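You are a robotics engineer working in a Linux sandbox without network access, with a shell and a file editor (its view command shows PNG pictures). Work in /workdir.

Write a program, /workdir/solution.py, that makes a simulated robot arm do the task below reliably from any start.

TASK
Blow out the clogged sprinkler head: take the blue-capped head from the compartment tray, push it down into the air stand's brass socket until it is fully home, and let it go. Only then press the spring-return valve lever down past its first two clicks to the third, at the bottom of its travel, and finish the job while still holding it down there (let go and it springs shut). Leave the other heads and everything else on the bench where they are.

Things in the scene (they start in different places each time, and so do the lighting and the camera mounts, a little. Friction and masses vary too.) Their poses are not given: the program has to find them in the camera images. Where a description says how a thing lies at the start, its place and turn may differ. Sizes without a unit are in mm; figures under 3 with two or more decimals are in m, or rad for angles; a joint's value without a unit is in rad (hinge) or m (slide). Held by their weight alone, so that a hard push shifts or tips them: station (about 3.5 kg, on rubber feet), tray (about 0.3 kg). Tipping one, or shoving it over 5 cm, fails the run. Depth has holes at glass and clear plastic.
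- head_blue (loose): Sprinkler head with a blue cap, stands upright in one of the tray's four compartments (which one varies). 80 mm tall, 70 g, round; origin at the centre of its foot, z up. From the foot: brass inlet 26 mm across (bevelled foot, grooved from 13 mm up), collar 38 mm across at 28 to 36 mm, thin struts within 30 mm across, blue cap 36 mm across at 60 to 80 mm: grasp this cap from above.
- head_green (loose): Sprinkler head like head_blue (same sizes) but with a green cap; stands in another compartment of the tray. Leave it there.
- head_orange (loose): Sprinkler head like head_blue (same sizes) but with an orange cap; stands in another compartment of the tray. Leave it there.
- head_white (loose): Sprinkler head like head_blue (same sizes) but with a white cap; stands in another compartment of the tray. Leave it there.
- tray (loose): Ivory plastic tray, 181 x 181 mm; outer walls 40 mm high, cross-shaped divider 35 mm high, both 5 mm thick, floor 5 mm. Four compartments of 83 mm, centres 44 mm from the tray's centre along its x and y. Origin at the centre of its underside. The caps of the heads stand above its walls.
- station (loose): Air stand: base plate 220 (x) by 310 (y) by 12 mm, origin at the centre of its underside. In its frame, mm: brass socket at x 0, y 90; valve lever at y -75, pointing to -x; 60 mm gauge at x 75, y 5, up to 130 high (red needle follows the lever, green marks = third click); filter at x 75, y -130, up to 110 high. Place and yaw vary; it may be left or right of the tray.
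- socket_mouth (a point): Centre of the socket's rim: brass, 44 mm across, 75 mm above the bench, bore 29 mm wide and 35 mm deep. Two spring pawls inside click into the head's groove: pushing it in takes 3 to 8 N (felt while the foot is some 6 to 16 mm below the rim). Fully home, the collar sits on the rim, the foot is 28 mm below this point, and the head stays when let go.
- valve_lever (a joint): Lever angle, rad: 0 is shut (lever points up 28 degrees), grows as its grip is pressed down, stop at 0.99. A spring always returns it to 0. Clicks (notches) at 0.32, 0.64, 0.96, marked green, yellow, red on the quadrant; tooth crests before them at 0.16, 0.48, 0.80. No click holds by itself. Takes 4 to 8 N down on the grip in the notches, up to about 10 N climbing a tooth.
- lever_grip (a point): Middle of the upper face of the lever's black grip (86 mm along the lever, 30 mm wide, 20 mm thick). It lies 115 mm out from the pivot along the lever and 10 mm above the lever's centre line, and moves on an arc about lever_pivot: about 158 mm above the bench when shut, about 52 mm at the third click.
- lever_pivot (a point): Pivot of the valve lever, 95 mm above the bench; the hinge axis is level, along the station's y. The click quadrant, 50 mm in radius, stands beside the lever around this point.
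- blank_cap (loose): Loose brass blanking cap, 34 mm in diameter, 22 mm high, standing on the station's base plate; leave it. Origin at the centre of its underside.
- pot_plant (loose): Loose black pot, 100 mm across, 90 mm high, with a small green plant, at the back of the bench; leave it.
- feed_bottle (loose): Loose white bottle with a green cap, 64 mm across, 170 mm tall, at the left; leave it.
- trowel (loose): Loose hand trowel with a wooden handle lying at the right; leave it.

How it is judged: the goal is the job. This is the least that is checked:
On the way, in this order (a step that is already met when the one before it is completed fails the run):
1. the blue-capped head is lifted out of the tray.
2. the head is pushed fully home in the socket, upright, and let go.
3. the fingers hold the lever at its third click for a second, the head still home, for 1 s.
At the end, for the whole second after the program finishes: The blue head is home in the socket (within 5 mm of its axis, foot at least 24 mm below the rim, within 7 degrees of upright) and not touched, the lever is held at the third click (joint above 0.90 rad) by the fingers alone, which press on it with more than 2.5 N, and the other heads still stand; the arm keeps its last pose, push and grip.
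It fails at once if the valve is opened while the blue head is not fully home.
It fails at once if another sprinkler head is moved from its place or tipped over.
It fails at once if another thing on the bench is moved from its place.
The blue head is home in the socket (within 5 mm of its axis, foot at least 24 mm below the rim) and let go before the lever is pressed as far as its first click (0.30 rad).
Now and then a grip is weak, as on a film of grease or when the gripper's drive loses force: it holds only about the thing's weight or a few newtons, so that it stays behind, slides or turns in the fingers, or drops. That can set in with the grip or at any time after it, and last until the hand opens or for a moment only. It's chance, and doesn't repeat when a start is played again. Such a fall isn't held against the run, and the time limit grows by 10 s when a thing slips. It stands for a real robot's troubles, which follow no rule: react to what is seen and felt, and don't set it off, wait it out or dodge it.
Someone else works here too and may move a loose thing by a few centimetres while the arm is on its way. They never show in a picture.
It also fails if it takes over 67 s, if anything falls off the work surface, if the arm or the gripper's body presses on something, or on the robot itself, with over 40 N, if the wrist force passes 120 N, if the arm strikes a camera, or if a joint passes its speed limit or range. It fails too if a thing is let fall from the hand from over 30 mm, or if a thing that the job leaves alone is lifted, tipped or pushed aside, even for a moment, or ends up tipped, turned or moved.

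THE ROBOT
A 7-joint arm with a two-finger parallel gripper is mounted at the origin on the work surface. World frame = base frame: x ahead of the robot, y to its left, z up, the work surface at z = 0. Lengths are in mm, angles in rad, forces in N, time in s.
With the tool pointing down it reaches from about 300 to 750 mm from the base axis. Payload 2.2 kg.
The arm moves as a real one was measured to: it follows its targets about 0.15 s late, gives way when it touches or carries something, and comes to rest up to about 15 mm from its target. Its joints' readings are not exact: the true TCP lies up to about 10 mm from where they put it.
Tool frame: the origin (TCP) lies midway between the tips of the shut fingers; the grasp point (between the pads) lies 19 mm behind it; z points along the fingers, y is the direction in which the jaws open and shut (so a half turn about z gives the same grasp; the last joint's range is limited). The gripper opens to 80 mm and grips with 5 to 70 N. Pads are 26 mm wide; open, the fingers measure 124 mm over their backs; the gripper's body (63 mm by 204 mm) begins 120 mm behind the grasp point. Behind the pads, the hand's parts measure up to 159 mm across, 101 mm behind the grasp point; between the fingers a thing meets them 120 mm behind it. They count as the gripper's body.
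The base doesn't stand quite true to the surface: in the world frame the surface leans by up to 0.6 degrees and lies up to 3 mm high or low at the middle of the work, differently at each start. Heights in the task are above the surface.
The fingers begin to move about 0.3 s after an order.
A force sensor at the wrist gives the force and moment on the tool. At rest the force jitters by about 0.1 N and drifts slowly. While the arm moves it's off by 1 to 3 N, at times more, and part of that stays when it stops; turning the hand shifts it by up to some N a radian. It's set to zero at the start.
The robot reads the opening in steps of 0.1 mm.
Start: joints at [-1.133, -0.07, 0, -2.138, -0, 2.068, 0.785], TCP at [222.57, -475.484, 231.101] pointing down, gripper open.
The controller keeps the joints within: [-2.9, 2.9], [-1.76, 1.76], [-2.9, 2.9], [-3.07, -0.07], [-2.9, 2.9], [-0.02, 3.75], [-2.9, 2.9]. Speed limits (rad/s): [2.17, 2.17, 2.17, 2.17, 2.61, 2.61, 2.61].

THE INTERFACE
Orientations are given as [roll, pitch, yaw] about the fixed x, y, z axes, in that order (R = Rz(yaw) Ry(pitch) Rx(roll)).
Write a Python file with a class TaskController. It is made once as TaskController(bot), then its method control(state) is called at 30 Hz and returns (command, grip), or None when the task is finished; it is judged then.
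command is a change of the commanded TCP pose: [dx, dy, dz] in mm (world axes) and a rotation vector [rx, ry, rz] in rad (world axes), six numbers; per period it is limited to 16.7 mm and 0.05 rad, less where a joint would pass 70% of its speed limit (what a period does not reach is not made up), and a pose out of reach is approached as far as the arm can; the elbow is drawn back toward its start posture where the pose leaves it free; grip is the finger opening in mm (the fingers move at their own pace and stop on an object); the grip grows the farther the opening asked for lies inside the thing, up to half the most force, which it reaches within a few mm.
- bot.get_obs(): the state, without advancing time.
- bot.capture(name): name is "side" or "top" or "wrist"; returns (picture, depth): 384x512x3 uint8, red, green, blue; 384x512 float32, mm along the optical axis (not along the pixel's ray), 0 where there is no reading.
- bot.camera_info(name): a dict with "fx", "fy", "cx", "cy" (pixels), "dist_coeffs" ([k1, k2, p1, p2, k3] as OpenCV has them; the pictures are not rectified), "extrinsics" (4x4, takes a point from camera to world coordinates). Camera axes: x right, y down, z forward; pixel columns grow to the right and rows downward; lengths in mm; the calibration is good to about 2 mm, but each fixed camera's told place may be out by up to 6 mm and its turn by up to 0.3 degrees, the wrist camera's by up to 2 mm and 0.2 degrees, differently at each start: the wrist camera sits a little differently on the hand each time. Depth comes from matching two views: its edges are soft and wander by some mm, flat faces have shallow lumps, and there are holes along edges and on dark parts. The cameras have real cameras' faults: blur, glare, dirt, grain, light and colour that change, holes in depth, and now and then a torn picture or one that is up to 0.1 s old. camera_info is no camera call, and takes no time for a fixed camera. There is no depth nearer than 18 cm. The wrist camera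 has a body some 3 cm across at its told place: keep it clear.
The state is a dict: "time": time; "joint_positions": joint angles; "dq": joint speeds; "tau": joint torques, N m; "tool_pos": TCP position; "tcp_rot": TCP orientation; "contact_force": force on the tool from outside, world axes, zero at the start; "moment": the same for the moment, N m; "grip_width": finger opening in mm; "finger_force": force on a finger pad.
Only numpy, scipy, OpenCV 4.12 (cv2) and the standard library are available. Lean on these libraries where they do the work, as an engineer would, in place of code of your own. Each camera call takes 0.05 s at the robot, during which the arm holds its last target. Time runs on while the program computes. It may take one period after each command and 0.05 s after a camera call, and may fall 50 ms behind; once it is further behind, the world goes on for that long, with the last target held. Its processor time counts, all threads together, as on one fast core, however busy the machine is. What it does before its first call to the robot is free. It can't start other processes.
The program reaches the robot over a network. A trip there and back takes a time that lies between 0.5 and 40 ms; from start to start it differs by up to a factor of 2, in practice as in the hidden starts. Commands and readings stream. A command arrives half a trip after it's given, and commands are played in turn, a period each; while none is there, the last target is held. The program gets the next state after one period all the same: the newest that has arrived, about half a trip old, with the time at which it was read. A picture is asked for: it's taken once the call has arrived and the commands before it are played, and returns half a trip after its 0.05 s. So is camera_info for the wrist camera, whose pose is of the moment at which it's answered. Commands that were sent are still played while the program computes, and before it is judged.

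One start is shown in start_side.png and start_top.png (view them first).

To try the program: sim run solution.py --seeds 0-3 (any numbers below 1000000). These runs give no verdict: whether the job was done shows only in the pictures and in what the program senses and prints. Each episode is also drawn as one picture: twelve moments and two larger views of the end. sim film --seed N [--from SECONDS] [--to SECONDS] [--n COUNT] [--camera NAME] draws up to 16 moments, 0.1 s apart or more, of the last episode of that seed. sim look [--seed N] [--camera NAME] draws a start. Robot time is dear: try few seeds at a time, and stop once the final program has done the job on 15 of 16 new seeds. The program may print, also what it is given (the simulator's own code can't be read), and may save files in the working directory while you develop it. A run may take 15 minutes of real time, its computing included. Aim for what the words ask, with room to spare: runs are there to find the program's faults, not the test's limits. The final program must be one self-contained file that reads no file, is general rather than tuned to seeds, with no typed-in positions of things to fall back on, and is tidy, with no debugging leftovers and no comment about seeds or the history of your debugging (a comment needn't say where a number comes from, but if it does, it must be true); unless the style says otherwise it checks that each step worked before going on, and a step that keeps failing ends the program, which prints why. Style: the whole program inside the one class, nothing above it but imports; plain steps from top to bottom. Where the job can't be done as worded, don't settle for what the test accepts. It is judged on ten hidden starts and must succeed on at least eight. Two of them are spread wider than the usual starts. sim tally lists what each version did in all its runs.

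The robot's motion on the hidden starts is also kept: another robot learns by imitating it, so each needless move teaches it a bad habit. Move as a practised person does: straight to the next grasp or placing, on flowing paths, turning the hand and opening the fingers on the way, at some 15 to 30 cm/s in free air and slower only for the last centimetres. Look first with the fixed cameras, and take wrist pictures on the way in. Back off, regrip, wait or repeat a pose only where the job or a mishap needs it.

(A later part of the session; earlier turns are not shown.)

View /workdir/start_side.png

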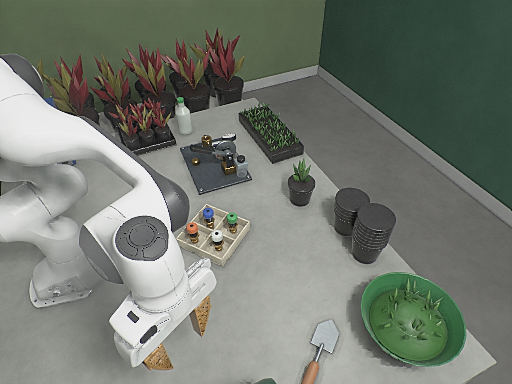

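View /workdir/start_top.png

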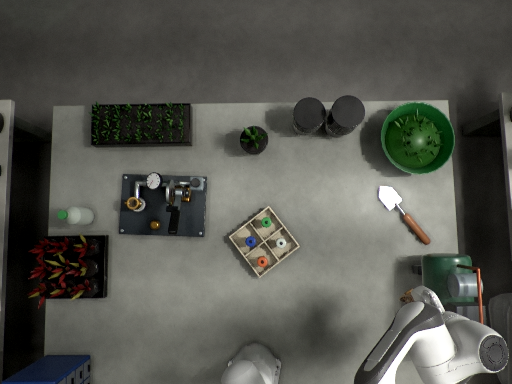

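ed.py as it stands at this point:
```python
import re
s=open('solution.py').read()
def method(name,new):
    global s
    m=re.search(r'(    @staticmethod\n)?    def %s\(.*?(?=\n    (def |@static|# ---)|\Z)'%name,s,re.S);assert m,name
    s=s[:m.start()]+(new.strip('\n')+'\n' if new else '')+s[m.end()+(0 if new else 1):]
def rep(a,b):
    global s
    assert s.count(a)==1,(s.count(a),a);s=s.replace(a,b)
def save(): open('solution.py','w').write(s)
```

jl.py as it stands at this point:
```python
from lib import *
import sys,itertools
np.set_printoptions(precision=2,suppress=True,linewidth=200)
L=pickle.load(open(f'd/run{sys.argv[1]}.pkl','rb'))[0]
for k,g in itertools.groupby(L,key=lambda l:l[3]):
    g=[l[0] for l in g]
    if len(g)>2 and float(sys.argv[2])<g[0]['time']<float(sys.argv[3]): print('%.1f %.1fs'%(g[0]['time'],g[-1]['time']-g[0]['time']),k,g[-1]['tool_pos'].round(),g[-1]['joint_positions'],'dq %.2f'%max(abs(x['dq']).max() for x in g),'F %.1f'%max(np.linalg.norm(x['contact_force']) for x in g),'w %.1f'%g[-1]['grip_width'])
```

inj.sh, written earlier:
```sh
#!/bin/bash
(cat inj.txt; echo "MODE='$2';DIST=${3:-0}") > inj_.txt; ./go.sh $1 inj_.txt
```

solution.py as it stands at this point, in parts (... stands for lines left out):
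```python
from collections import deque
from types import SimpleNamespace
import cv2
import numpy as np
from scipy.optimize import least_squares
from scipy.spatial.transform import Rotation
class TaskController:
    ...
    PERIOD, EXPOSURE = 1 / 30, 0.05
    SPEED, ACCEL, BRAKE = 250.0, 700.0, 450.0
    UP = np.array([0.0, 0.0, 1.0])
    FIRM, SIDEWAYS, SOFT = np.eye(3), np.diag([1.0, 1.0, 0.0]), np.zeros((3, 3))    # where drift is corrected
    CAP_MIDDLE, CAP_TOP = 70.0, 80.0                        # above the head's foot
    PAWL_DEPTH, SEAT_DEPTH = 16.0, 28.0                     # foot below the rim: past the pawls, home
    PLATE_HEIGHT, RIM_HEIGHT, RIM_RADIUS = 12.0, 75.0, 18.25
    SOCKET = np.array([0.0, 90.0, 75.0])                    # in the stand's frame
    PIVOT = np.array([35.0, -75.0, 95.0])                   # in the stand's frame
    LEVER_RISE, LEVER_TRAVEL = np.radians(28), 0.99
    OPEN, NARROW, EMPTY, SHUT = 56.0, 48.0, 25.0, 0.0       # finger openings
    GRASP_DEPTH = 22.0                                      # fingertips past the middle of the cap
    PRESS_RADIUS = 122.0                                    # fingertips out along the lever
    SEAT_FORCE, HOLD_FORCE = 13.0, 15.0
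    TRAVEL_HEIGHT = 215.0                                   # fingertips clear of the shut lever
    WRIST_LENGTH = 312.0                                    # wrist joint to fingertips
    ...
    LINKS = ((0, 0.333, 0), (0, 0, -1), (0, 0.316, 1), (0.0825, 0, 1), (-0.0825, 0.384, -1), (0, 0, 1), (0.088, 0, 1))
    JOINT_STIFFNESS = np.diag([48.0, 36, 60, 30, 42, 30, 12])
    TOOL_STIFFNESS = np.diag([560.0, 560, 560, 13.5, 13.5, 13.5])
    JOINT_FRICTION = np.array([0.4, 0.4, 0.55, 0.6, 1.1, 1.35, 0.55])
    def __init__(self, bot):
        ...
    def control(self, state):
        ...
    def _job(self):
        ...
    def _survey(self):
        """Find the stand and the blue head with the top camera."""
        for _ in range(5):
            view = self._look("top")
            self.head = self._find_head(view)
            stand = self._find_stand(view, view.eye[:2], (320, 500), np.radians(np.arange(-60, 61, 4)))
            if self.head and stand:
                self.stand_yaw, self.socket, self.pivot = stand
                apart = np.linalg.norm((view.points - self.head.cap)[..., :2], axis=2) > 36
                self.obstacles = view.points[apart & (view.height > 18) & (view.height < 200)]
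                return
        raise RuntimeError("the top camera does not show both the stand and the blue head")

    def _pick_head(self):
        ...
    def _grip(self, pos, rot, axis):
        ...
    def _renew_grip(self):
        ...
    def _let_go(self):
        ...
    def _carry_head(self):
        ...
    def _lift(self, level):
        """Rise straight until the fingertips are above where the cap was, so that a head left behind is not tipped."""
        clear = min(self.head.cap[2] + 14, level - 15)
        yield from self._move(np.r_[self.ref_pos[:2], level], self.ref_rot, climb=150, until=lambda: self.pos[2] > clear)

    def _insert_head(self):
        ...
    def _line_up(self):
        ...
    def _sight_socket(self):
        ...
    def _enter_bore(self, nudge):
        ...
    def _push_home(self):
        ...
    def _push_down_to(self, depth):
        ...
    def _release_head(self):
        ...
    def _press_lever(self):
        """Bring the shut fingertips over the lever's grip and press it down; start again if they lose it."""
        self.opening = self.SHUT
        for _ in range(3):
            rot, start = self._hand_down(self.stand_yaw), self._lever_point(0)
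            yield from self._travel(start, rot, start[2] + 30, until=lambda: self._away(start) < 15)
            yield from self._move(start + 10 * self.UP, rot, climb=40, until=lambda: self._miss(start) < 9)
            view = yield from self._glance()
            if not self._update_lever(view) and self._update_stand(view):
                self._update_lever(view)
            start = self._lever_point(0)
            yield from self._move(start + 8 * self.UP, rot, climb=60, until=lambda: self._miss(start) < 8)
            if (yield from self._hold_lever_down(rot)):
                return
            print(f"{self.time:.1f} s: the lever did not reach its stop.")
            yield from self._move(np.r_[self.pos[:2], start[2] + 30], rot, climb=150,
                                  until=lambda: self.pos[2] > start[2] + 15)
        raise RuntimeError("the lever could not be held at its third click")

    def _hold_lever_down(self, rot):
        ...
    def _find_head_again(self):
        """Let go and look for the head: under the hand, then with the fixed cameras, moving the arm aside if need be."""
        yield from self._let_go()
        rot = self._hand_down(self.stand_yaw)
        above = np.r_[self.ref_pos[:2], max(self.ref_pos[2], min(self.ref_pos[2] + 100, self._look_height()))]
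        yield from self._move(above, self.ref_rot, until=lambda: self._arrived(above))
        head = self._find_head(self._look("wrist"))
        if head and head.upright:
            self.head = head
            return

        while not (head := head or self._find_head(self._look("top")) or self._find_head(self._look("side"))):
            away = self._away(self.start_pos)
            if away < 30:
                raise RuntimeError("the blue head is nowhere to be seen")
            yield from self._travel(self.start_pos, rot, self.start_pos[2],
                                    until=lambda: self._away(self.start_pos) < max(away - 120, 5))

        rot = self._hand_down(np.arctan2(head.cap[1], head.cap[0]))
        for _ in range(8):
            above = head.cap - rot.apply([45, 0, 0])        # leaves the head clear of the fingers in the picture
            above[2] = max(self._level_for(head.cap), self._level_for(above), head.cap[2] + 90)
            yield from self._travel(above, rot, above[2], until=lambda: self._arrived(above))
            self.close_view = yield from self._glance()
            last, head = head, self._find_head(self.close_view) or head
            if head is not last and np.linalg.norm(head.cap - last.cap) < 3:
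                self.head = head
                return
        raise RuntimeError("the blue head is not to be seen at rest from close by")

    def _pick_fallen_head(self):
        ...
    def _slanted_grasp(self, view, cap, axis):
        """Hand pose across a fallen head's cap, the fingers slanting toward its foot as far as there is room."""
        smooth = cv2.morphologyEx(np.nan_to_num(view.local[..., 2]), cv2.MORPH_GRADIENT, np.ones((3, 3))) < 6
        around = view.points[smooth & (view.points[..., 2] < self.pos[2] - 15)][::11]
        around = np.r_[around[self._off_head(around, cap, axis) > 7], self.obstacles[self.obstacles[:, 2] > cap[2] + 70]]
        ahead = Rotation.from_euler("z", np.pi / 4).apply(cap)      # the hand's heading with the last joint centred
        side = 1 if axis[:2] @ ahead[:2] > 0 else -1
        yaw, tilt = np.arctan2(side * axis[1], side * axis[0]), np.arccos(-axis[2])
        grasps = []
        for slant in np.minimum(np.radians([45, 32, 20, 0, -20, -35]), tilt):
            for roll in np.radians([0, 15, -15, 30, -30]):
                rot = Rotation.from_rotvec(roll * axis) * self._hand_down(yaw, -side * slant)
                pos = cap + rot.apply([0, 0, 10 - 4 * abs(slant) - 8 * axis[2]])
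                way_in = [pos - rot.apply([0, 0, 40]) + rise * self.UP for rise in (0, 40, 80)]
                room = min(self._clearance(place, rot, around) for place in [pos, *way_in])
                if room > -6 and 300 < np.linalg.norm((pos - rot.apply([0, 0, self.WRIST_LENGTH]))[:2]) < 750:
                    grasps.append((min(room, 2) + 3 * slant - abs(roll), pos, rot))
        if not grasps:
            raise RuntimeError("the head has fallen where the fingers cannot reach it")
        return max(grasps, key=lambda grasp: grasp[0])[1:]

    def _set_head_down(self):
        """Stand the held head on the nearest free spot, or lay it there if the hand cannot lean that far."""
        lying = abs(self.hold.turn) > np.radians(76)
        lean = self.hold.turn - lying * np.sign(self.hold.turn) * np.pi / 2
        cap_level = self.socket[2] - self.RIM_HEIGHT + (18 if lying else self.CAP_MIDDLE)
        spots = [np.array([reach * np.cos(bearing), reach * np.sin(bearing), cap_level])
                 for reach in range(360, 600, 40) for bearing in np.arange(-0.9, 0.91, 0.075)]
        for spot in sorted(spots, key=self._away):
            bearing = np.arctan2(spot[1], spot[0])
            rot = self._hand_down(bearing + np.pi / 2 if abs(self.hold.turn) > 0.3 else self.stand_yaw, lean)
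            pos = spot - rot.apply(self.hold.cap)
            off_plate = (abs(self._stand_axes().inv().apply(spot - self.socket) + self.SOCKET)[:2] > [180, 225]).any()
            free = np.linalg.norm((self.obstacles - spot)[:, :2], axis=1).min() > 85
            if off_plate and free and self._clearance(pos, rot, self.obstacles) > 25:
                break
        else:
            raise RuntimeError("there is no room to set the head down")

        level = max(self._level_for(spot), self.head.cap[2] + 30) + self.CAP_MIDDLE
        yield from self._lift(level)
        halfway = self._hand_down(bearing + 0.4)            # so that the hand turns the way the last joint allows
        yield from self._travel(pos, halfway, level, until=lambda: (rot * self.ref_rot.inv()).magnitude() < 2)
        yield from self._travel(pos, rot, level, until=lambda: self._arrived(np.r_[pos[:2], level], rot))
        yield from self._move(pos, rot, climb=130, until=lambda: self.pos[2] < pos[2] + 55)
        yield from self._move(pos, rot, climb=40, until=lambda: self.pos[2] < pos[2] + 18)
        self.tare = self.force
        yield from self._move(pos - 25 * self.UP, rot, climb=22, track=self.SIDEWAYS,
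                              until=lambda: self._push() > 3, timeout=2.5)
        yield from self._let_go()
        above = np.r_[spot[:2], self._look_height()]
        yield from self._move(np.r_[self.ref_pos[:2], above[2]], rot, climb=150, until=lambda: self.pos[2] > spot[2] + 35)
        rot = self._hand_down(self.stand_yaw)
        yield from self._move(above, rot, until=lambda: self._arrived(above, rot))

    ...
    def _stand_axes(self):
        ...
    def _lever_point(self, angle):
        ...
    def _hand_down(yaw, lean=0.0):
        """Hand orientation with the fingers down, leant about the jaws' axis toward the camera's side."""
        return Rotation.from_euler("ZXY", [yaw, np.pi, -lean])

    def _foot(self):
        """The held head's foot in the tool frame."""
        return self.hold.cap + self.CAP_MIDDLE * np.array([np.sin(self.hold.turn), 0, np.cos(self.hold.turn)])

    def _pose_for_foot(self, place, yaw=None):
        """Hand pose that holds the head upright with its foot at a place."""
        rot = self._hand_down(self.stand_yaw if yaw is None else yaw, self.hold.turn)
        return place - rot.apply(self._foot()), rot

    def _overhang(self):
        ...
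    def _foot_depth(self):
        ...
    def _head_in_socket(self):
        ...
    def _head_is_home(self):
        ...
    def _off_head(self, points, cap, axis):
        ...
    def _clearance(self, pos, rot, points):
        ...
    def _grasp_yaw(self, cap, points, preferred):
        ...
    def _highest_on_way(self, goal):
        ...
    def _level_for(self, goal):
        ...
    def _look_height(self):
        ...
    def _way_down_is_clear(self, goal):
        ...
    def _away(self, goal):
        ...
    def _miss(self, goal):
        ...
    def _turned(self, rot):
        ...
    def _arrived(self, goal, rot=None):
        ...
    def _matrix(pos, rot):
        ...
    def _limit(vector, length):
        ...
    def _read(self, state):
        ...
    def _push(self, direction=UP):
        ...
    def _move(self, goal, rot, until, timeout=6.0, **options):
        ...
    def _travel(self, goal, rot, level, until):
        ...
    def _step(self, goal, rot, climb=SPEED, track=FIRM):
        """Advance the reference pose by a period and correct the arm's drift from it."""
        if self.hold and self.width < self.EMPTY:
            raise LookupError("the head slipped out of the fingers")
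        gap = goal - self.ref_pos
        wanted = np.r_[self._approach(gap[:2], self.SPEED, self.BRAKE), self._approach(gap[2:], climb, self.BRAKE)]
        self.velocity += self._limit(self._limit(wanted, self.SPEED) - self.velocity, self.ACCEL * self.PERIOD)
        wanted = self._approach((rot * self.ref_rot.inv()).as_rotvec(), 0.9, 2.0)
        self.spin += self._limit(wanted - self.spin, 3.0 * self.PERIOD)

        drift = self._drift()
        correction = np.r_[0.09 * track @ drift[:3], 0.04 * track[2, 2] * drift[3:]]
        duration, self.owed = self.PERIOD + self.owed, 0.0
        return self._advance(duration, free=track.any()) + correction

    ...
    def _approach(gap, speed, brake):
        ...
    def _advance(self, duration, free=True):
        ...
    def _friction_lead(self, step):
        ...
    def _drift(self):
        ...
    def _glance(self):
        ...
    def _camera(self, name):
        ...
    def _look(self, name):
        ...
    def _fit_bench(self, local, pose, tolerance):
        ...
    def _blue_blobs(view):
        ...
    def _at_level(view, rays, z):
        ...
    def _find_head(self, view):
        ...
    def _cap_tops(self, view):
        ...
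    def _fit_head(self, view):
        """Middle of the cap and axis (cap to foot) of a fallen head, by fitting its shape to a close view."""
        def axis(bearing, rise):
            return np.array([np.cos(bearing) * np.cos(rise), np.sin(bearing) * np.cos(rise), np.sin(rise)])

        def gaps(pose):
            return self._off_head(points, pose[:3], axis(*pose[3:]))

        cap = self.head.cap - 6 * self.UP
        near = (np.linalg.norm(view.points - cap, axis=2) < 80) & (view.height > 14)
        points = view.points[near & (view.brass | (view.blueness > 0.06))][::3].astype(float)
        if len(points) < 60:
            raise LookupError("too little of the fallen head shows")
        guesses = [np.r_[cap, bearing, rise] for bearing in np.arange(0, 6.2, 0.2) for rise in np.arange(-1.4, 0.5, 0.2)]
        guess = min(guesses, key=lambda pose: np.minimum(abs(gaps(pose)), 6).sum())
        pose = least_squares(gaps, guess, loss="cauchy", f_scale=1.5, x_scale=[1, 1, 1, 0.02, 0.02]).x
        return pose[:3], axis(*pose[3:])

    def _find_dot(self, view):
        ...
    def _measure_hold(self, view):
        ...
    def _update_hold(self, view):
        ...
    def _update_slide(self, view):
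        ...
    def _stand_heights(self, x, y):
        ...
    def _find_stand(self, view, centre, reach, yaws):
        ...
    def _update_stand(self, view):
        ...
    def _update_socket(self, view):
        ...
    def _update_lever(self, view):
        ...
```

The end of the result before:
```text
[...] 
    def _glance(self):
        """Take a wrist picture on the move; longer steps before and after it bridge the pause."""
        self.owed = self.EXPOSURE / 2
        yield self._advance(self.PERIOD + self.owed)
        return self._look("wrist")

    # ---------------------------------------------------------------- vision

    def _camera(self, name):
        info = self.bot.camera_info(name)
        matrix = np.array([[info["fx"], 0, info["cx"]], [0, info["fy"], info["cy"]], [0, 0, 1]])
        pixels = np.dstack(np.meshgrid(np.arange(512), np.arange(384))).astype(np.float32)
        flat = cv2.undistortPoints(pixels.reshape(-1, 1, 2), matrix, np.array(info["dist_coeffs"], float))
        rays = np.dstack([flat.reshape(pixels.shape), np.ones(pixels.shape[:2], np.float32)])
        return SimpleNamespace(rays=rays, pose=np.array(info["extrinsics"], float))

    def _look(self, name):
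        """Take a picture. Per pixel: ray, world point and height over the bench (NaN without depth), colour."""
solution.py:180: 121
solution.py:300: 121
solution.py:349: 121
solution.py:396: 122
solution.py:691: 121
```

```bash
cd /workdir; sed -n 691p solution.py; cat > e11.py <<'E'
from ed import *
rep("def _pose_for_foot(self, place, yaw=None):","def _pose_for_foot(self, place):")
rep("self.stand_yaw if yaw is None else yaw,","self.stand_yaw,")
rep('''        yield from self._move(np.r_[self.ref_pos[:2], level], self.ref_rot, climb=150, until=lambda: self.pos[2] > clear)
''','''        yield from self._move(np.r_[self.ref_pos[:2], level], self.ref_rot, climb=150,
                              until=lambda: self.pos[2] > clear)
''')
rep("Let go and look for the head: under the hand, then with the fixed cameras, moving the arm aside if need be.","Let go and look for the head: under the hand, then with the fixed cameras, the arm aside if need be.")
rep('''        around = np.r_[around[self._off_head(around, cap, axis) > 7], self.obstacles[self.obstacles[:, 2] > cap[2] + 70]]
''','''        tall = self.obstacles[self.obstacles[:, 2] > cap[2] + 70]
        around = np.r_[around[self._off_head(around, cap, axis) > 7], tall]
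''')
rep("rot, climb=150, until=lambda: self.pos[2] > spot[2] + 35)","rot, climb=150,\n                              until=lambda: self.pos[2] > spot[2] + 35)")
rep("for bearing in np.arange(0, 6.2, 0.2) for rise in","for bearing in np.arange(0, 6.2, 0.2)\n                   for rise in")
rep("0.09 * track","0.08 * track")
save()
E
python3 e11.py
cat > ends.py <<'E'
import cv2,glob,sys,os,numpy as np
R=[]
for s in range(int(sys.argv[1]),int(sys.argv[2])+1):
    im=cv2.imread(max(glob.glob(f'pics/film_*_{s}.png'),key=os.path.getmtime))
    f=os.popen(f'sim look --seed {s} --camera top').read().split()[-1];a=cv2.resize(cv2.imread(f),(600,450))[100:340,70:530];b=im[675:,600:][100:340,70:530]
    r=np.hstack([a,b,cv2.resize(im[675:,:600],(320,240))]);cv2.putText(r,str(s),(5,20),0,.7,(0,255,255),2);R.append(r)
cv2.imwrite('a.png',np.vstack(R))
E
sim run solution.py --seeds 100-105 | grep -v -e drawn -e printed; python3 ends.py 100 105
```

View /workdir/a.png

```text
        guesses = [np.r_[cap, bearing, rise] for bearing in np.arange(0, 6.2, 0.2) for rise in np.arange(-1.4, 0.5, 0.2)]
seed 100: ran (16.23 s, 0.18 s of it while the program computed)
  peaks (forces smoothed over 0.04 s; joint_speed as a share of its limit): {'wrist_N': 20.8, 'joint_speed': 0.3}
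    Done: the head is home and the lever is held at its stop.
seed 101: ran (17.27 s, 0.18 s of it while the program computed)
  peaks (forces smoothed over 0.04 s; joint_speed as a share of its limit): {'wrist_N': 20.68, 'joint_speed': 0.37}
    Done: the head is home and the lever is held at its stop.
seed 102: ran (16.34 s, 0.18 s of it while the program computed)
  peaks (forces smoothed over 0.04 s; joint_speed as a share of its limit): {'wrist_N': 21.11, 'joint_speed': 0.31}
    Done: the head is home and the lever is held at its stop.
seed 103: ran (17.38 s, 0.18 s of it while the program computed)
  peaks (forces smoothed over 0.04 s; joint_speed as a share of its limit): {'wrist_N': 21.18, 'joint_speed': 0.35}
    Done: the head is home and the lever is held at its stop.
seed 104: ran (17.32 s, 0.17 s of it while the program computed)
  peaks (forces smoothed over 0.04 s; joint_speed as a share of its limit): {'wrist_N': 20.74, 'joint_speed': 0.34}
    Done: the head is home and the lever is held at its stop.
seed 105: ran (16.17 s, 0.16 s of it while the program computed)
  peaks (forces smoothed over 0.04 s; joint_speed as a share of its limit): {'wrist_N': 20.43, 'joint_speed': 0.29}
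    Done: the head is home and the lever is held at its stop.
6 run
```

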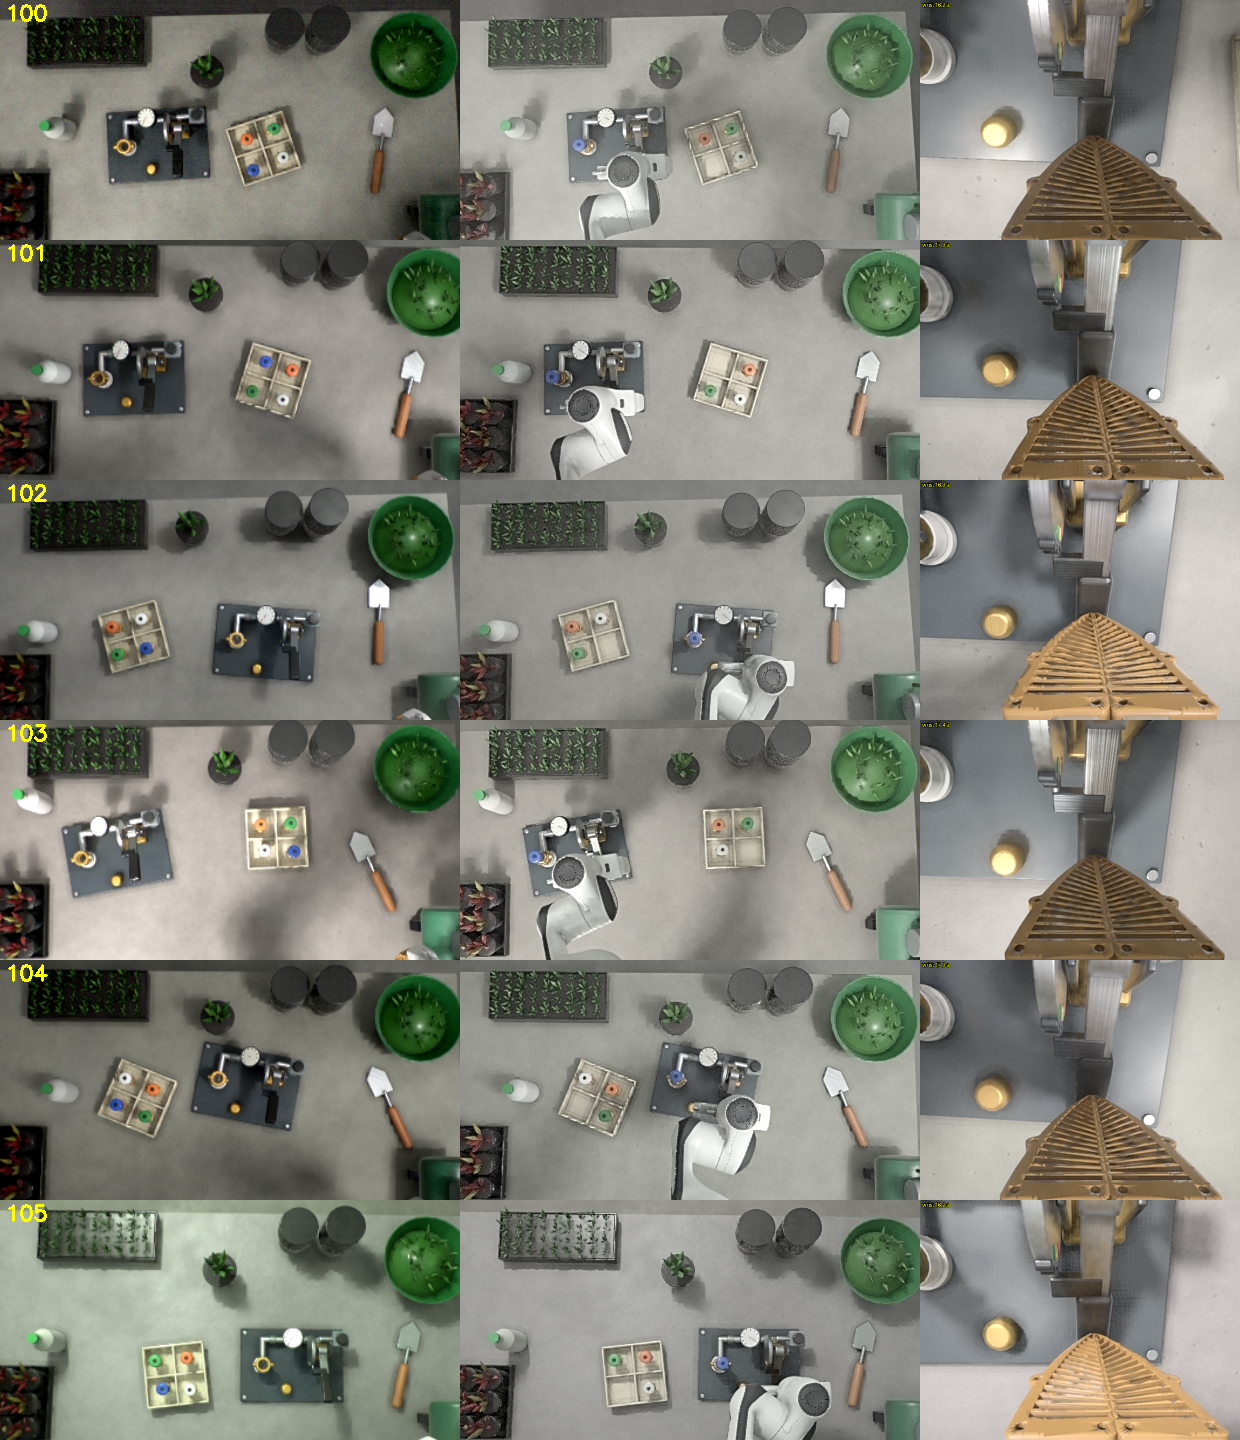

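```bash
cd /workdir; ./inj.sh 2 drop 270 | grep -v -e _stand -e _measure -e drawn -e _socket -e _hold -e _yaw; python3 jl.py 2 6.5 26 | cut -c1-170; python3 -c "
import cv2,glob,numpy as np
R=[]
for s,(x,y) in ((102,(333,235)),(105,(362,238)),(104,(318,197))):
    im=cv2.imread(glob.glob(f'pics/film_*_{s}.png')[0])[675:,600:];R.append(cv2.resize(im[y-20:y+40,x-45:x+20],None,fx=7,fy=7,interpolation=cv2.INTER_CUBIC))
cv2.imwrite('b.png',np.hstack(R))"
```

View /workdir/b.png

```text
seed 2: ran (36.23 s, 0.23 s of it while the program computed)
  peaks (forces smoothed over 0.04 s; joint_speed as a share of its limit): {'wrist_N': 21.99, 'joint_speed': 0.58}
  printed:
    0.11 _find_head (([545.81, 240.22,  79.03]), 72.7, True)
    3.56 _find_head (([546.38, 237.85,  78.91]), 75.1, True)
    3.81 _find_head (([545.53, 238.2 ,  79.19]), 75.0, True)
    4.03 _find_head (([545.8 , 238.99,  78.51]), 75.0, True)
    7.5 s: the head slipped out of the fingers.
    8.53 _find_head (([577.47, -97.71,  25.63]), 23.5, False)
    9.56 _find_head (([578.16, -95.9 ,  25.7 ]), 23.5, False)
    9.56 _fit_head (([577.61, -96.94,  19.92]), ([-0.35,  0.94, -0.01]))
    23.06 _find_head (([396.56,  51.98,  72.02]), 69.9, True)
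    23.68 _find_head (([396.22,  52.61,  72.35]), 70.0, True)
    28.71 _update_slide (False, ([ -0.29,  -0.46, -22.51]), (26.9))
    29.09 _update_slide (False, ([ -0.29,  -0.46, -22.51]), (27.9))
    30.15 _find_head (([ 541.02, -178.8 ,  120.9 ]), 117.3, True)
    31.53 _update_lever (True, ([ 544.52, -350.69,   95.6 ]), ([ 433.97, -327.19,   50.55]))
    Done: the head is home and the lever is held at its stop.
    KEY 461.73 [ 432.73 -324.88   46.14] [-9.31  3.3  16.37]
1 run
7.5 0.8s _find_head_again:302/_let_go:165 [ 546. -152.  181.] [-0.15  0.07 -0.13 -2.12  0.03  2.23  0.69] dq 0.47 F 1.6 w 42.8
8.3 0.2s _find_head_again:305 [ 546. -154.  182.] [-0.16  0.07 -0.13 -2.11  0.03  2.22  0.69] dq 0.07 F 0.7 w 55.6
8.5 0.9s _find_head_again:322/_travel:532 [534. -96. 122.] [-0.14  0.1  -0.04 -2.23  0.01  2.36  0.77] dq 0.39 F 2.2 w 55.9
9.5 2.6s _pick_fallen_head:337 [ 589. -103.  117.] [-0.38  0.6   0.17 -1.47  0.07  1.71 -1.22] dq 1.07 F 2.3 w 48.0
12.2 0.8s _pick_fallen_head:339 [ 589. -103.   56.] [-0.37  0.72  0.16 -1.45  0.05  1.76 -1.36] dq 0.49 F 1.5 w 48.0
13.0 1.0s _pick_fallen_head:343 [576. -98.  17.] [-0.34  0.72  0.13 -1.54  0.05  1.87 -1.36] dq 0.14 F 0.9 w 48.0
14.0 0.5s _pick_fallen_head:344/_grip:900/_grip:144 [575. -95.  12.] [-0.33  0.72  0.12 -1.55  0.06  1.89 -1.36] dq 0.10 F 0.6 w 35.5
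14.5 0.4s _set_head_down:387/_lift:180 [578. -96.  31.] [-0.33  0.69  0.12 -1.55  0.08  1.86 -1.36] dq 0.28 F 2.7 w 32.6
15.0 2.0s _set_head_down:390/_travel:532 [400.  48. 190.] [ 0.29  0.11  0.46 -2.35 -0.89  1.58  0.24] dq 1.26 F 2.8 w 32.6
17.0 0.8s _set_head_down:391 [396.  49. 127.] [ 0.5   0.36  0.28 -2.28 -0.94  1.53  0.45] dq 0.52 F 1.9 w 32.6
17.8 0.3s _set_head_down:392 [396.  51.  88.] [ 0.57  0.46  0.2  -2.24 -0.95  1.57  0.49] dq 0.35 F 1.8 w 32.6
18.1 1.2s _set_head_down:394 [397.  53.  64.] [ 0.77  0.53  0.01 -2.23 -0.92  1.65  0.5 ] dq 0.21 F 1.8 w 32.6
19.3 0.5s _set_head_down:396/_let_go:165 [397.  53.  65.] [ 0.83  0.53 -0.05 -2.23 -0.9   1.66  0.5 ] dq 0.14 F 2.3 w 45.1
19.8 0.5s _set_head_down:398 [399.  57. 105.] [ 0.87  0.44 -0.1  -2.24 -0.86  1.62  0.41] dq 0.45 F 1.9 w 55.9
20.4 2.6s _set_head_down:401 [393.  61. 136.] [ 0.47 -0.28 -0.28 -2.61 -0.19  2.26  1.23] dq 0.53 F 1.6 w 55.9
23.0 0.6s _pick_head:120 [392.  55. 114.] [ 0.4  -0.31 -0.28 -2.73 -0.13  2.45  1.26] dq 0.38 F 1.5 w 55.9
23.6 0.6s _pick_head:135 [395.  54.  61.] [ 0.37 -0.15 -0.25 -2.75 -0.08  2.63  1.19] dq 0.28 F 1.0 w 55.9
24.3 0.6s _pick_head:138/_grip:900/_grip:144 [397.  53.  50.] [ 0.33 -0.12 -0.21 -2.75 -0.06  2.66  1.17] dq 0.22 F 0.6 w 33.8
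24.9 0.5s _carry_head:173/_lift:180 [406.  58.  81.] [ 0.29 -0.17 -0.15 -2.7  -0.06  2.55  1.18] dq 0.58 F 3.1 w 32.5
25.5 1.0s _carry_head:174/_travel:532 [477. -83. 175.] [ 0.11 -0.16 -0.28 -2.4  -0.06  2.28  0.87] dq 0.62 F 2.3 w 32.5
```

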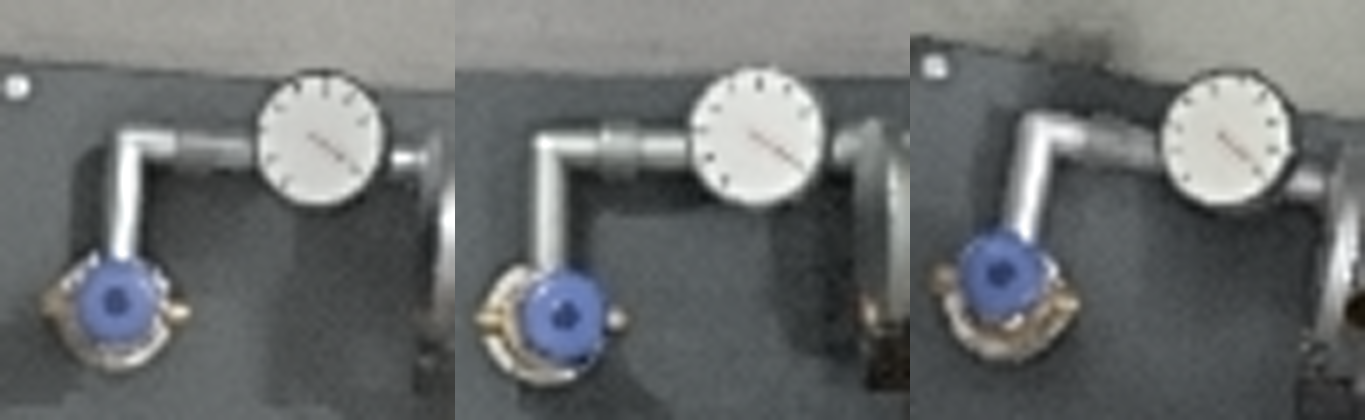

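```bash
cd /workdir; sim run solution.py --seeds 106-110 | grep -v -e drawn -e printed; python3 ends.py 106 110; cp a.png b.png; sim run solution.py --seeds 111-115 | grep -v -e drawn -e printed; python3 ends.py 111 115
```

View /workdir/b.png

View /workdir/a.png

```text
seed 106: ran (17.16 s, 0.17 s of it while the program computed)
  peaks (forces smoothed over 0.04 s; joint_speed as a share of its limit): {'wrist_N': 19.54, 'joint_speed': 0.36}
    Done: the head is home and the lever is held at its stop.
seed 107: ran (17.21 s, 0.18 s of it while the program computed)
  peaks (forces smoothed over 0.04 s; joint_speed as a share of its limit): {'wrist_N': 20.62, 'joint_speed': 0.34}
    Done: the head is home and the lever is held at its stop.
seed 108: ran (17.2 s, 0.18 s of it while the program computed)
  peaks (forces smoothed over 0.04 s; joint_speed as a share of its limit): {'wrist_N': 21.77, 'joint_speed': 0.3}
    Done: the head is home and the lever is held at its stop.
seed 109: ran (17.24 s, 0.17 s of it while the program computed)
  peaks (forces smoothed over 0.04 s; joint_speed as a share of its limit): {'wrist_N': 20.07, 'joint_speed': 0.36}
    Done: the head is home and the lever is held at its stop.
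seed 110: ran (17.42 s, 0.16 s of it while the program computed)
  peaks (forces smoothed over 0.04 s; joint_speed as a share of its limit): {'wrist_N': 19.9, 'joint_speed': 0.45}
    Done: the head is home and the lever is held at its stop.
5 run
seed 111: ran (17.01 s, 0.17 s of it while the program computed)
  peaks (forces smoothed over 0.04 s; joint_speed as a share of its limit): {'wrist_N': 18.76, 'joint_speed': 0.27}
    Done: the head is home and the lever is held at its stop.
seed 112: ran (16.91 s, 0.17 s of it while the program computed)
  peaks (forces smoothed over 0.04 s; joint_speed as a share of its limit): {'wrist_N': 20.66, 'joint_speed': 0.32}
    Done: the head is home and the lever is held at its stop.
seed 113: ran (17.12 s, 0.18 s of it while the program computed)
  peaks (forces smoothed over 0.04 s; joint_speed as a share of its limit): {'wrist_N': 20.64, 'joint_speed': 0.33}
    Done: the head is home and the lever is held at its stop.
seed 114: ran (17.69 s, 0.17 s of it while the program computed)
  peaks (forces smoothed over 0.04 s; joint_speed as a share of its limit): {'wrist_N': 21.11, 'joint_speed': 0.35}
    Done: the head is home and the lever is held at its stop.
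seed 115: ran (17.48 s, 0.16 s of it while the program computed)
  peaks (forces smoothed over 0.04 s; joint_speed as a share of its limit): {'wrist_N': 20.43, 'joint_speed': 0.32}
    Done: the head is home and the lever is held at its stop.
5 run
```

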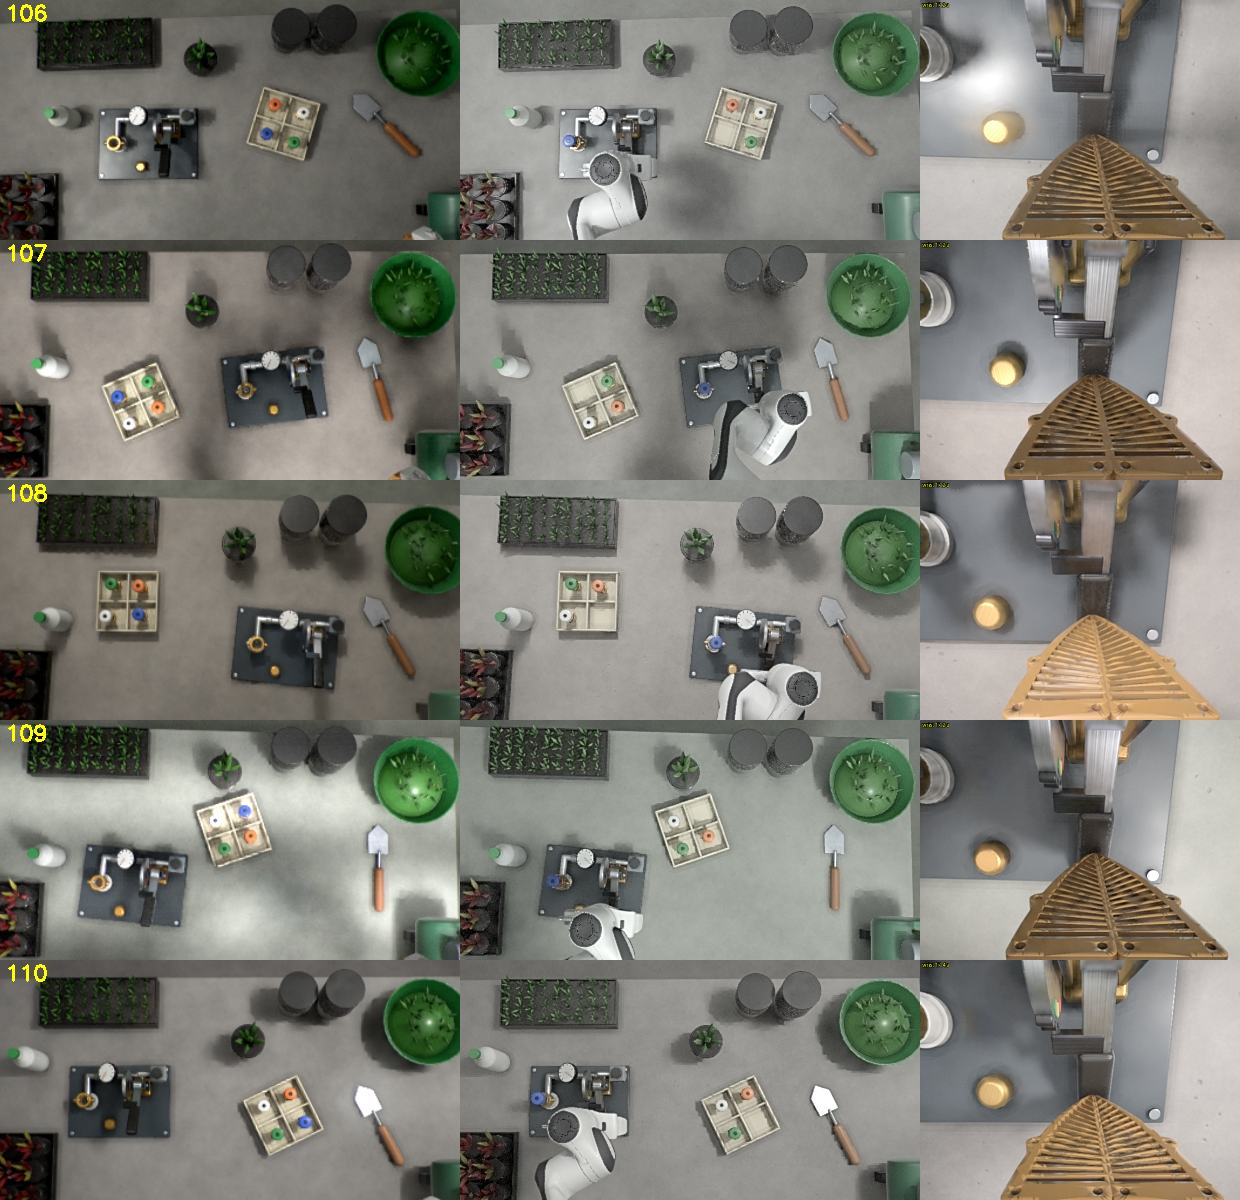

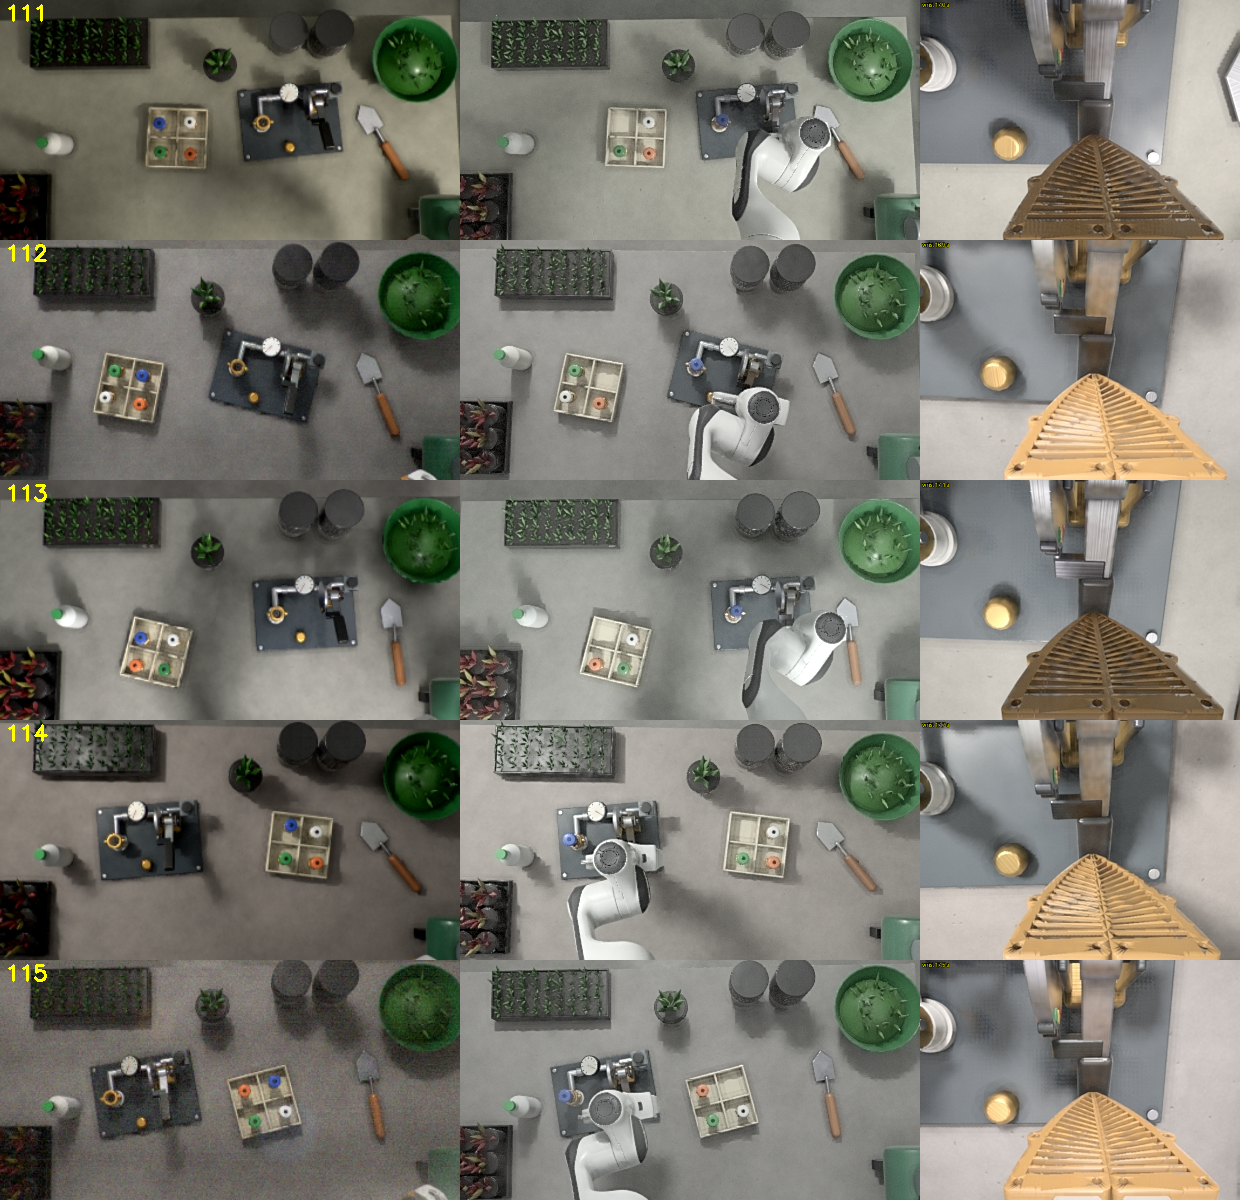

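```bash
cd /workdir; sim tally | tail -45; grep -n -i -E "seed|dbg|debug|self\.match|self\.cost|pickle|open\(" solution.py; python3 -c "import solution"; wc -l solution.py
```

```text
versions 1-13: 32 runs
version 14, dbg.py: 1 runs, on seeds 5; peak wrist force 19 N, highest fall 14 mm, largest shift of a thing to be left alone 0 mm
version 15, dbg.py: 1 runs, on seeds 4; peak wrist force 10 N, highest fall 16 mm, largest shift of a thing to be left alone 0 mm
version 16, dbg.py: 1 runs, on seeds 8; peak wrist force 21 N, highest fall 0 mm, largest shift of a thing to be left alone 0 mm
version 17, dbg.py: 1 runs, on seeds 4; peak wrist force 34 N, highest fall 14 mm, largest shift of a thing to be left alone 19 mm
version 18, dbg.py: 1 runs, on seeds 4; peak wrist force 19 N, highest fall 0 mm, largest shift of a thing to be left alone 0 mm
version 19, dbg.py: 1 runs, on seeds 6; peak wrist force 22 N, highest fall 0 mm, largest shift of a thing to be left alone 0 mm
version 20, dbg.py: 1 runs, on seeds 10; peak wrist force 20 N, highest fall 0 mm, largest shift of a thing to be left alone 0 mm
version 21, dbg.py: 1 runs, on seeds 1; peak wrist force 2 N, highest fall 0 mm, largest shift of a thing to be left alone 0 mm
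version 22, dbg.py: 1 runs, on seeds 7; peak wrist force 18 N, highest fall 0 mm, largest shift of a thing to be left alone 0 mm
version 23, dbg.py: 1 runs, on seeds 1; peak wrist force 19 N, highest fall 0 mm, largest shift of a thing to be left alone 0 mm
version 24, solution.py as it stands: 16 runs, on seeds 100-115; peak wrist force 22 N, highest fall 0 mm, largest shift of a thing to be left alone 0 mm
version 25, dbg.py: 1 runs, on seeds 2; peak wrist force 22 N, highest fall 89 mm, largest shift of a thing to be left alone 0 mm
834 solution.py
```

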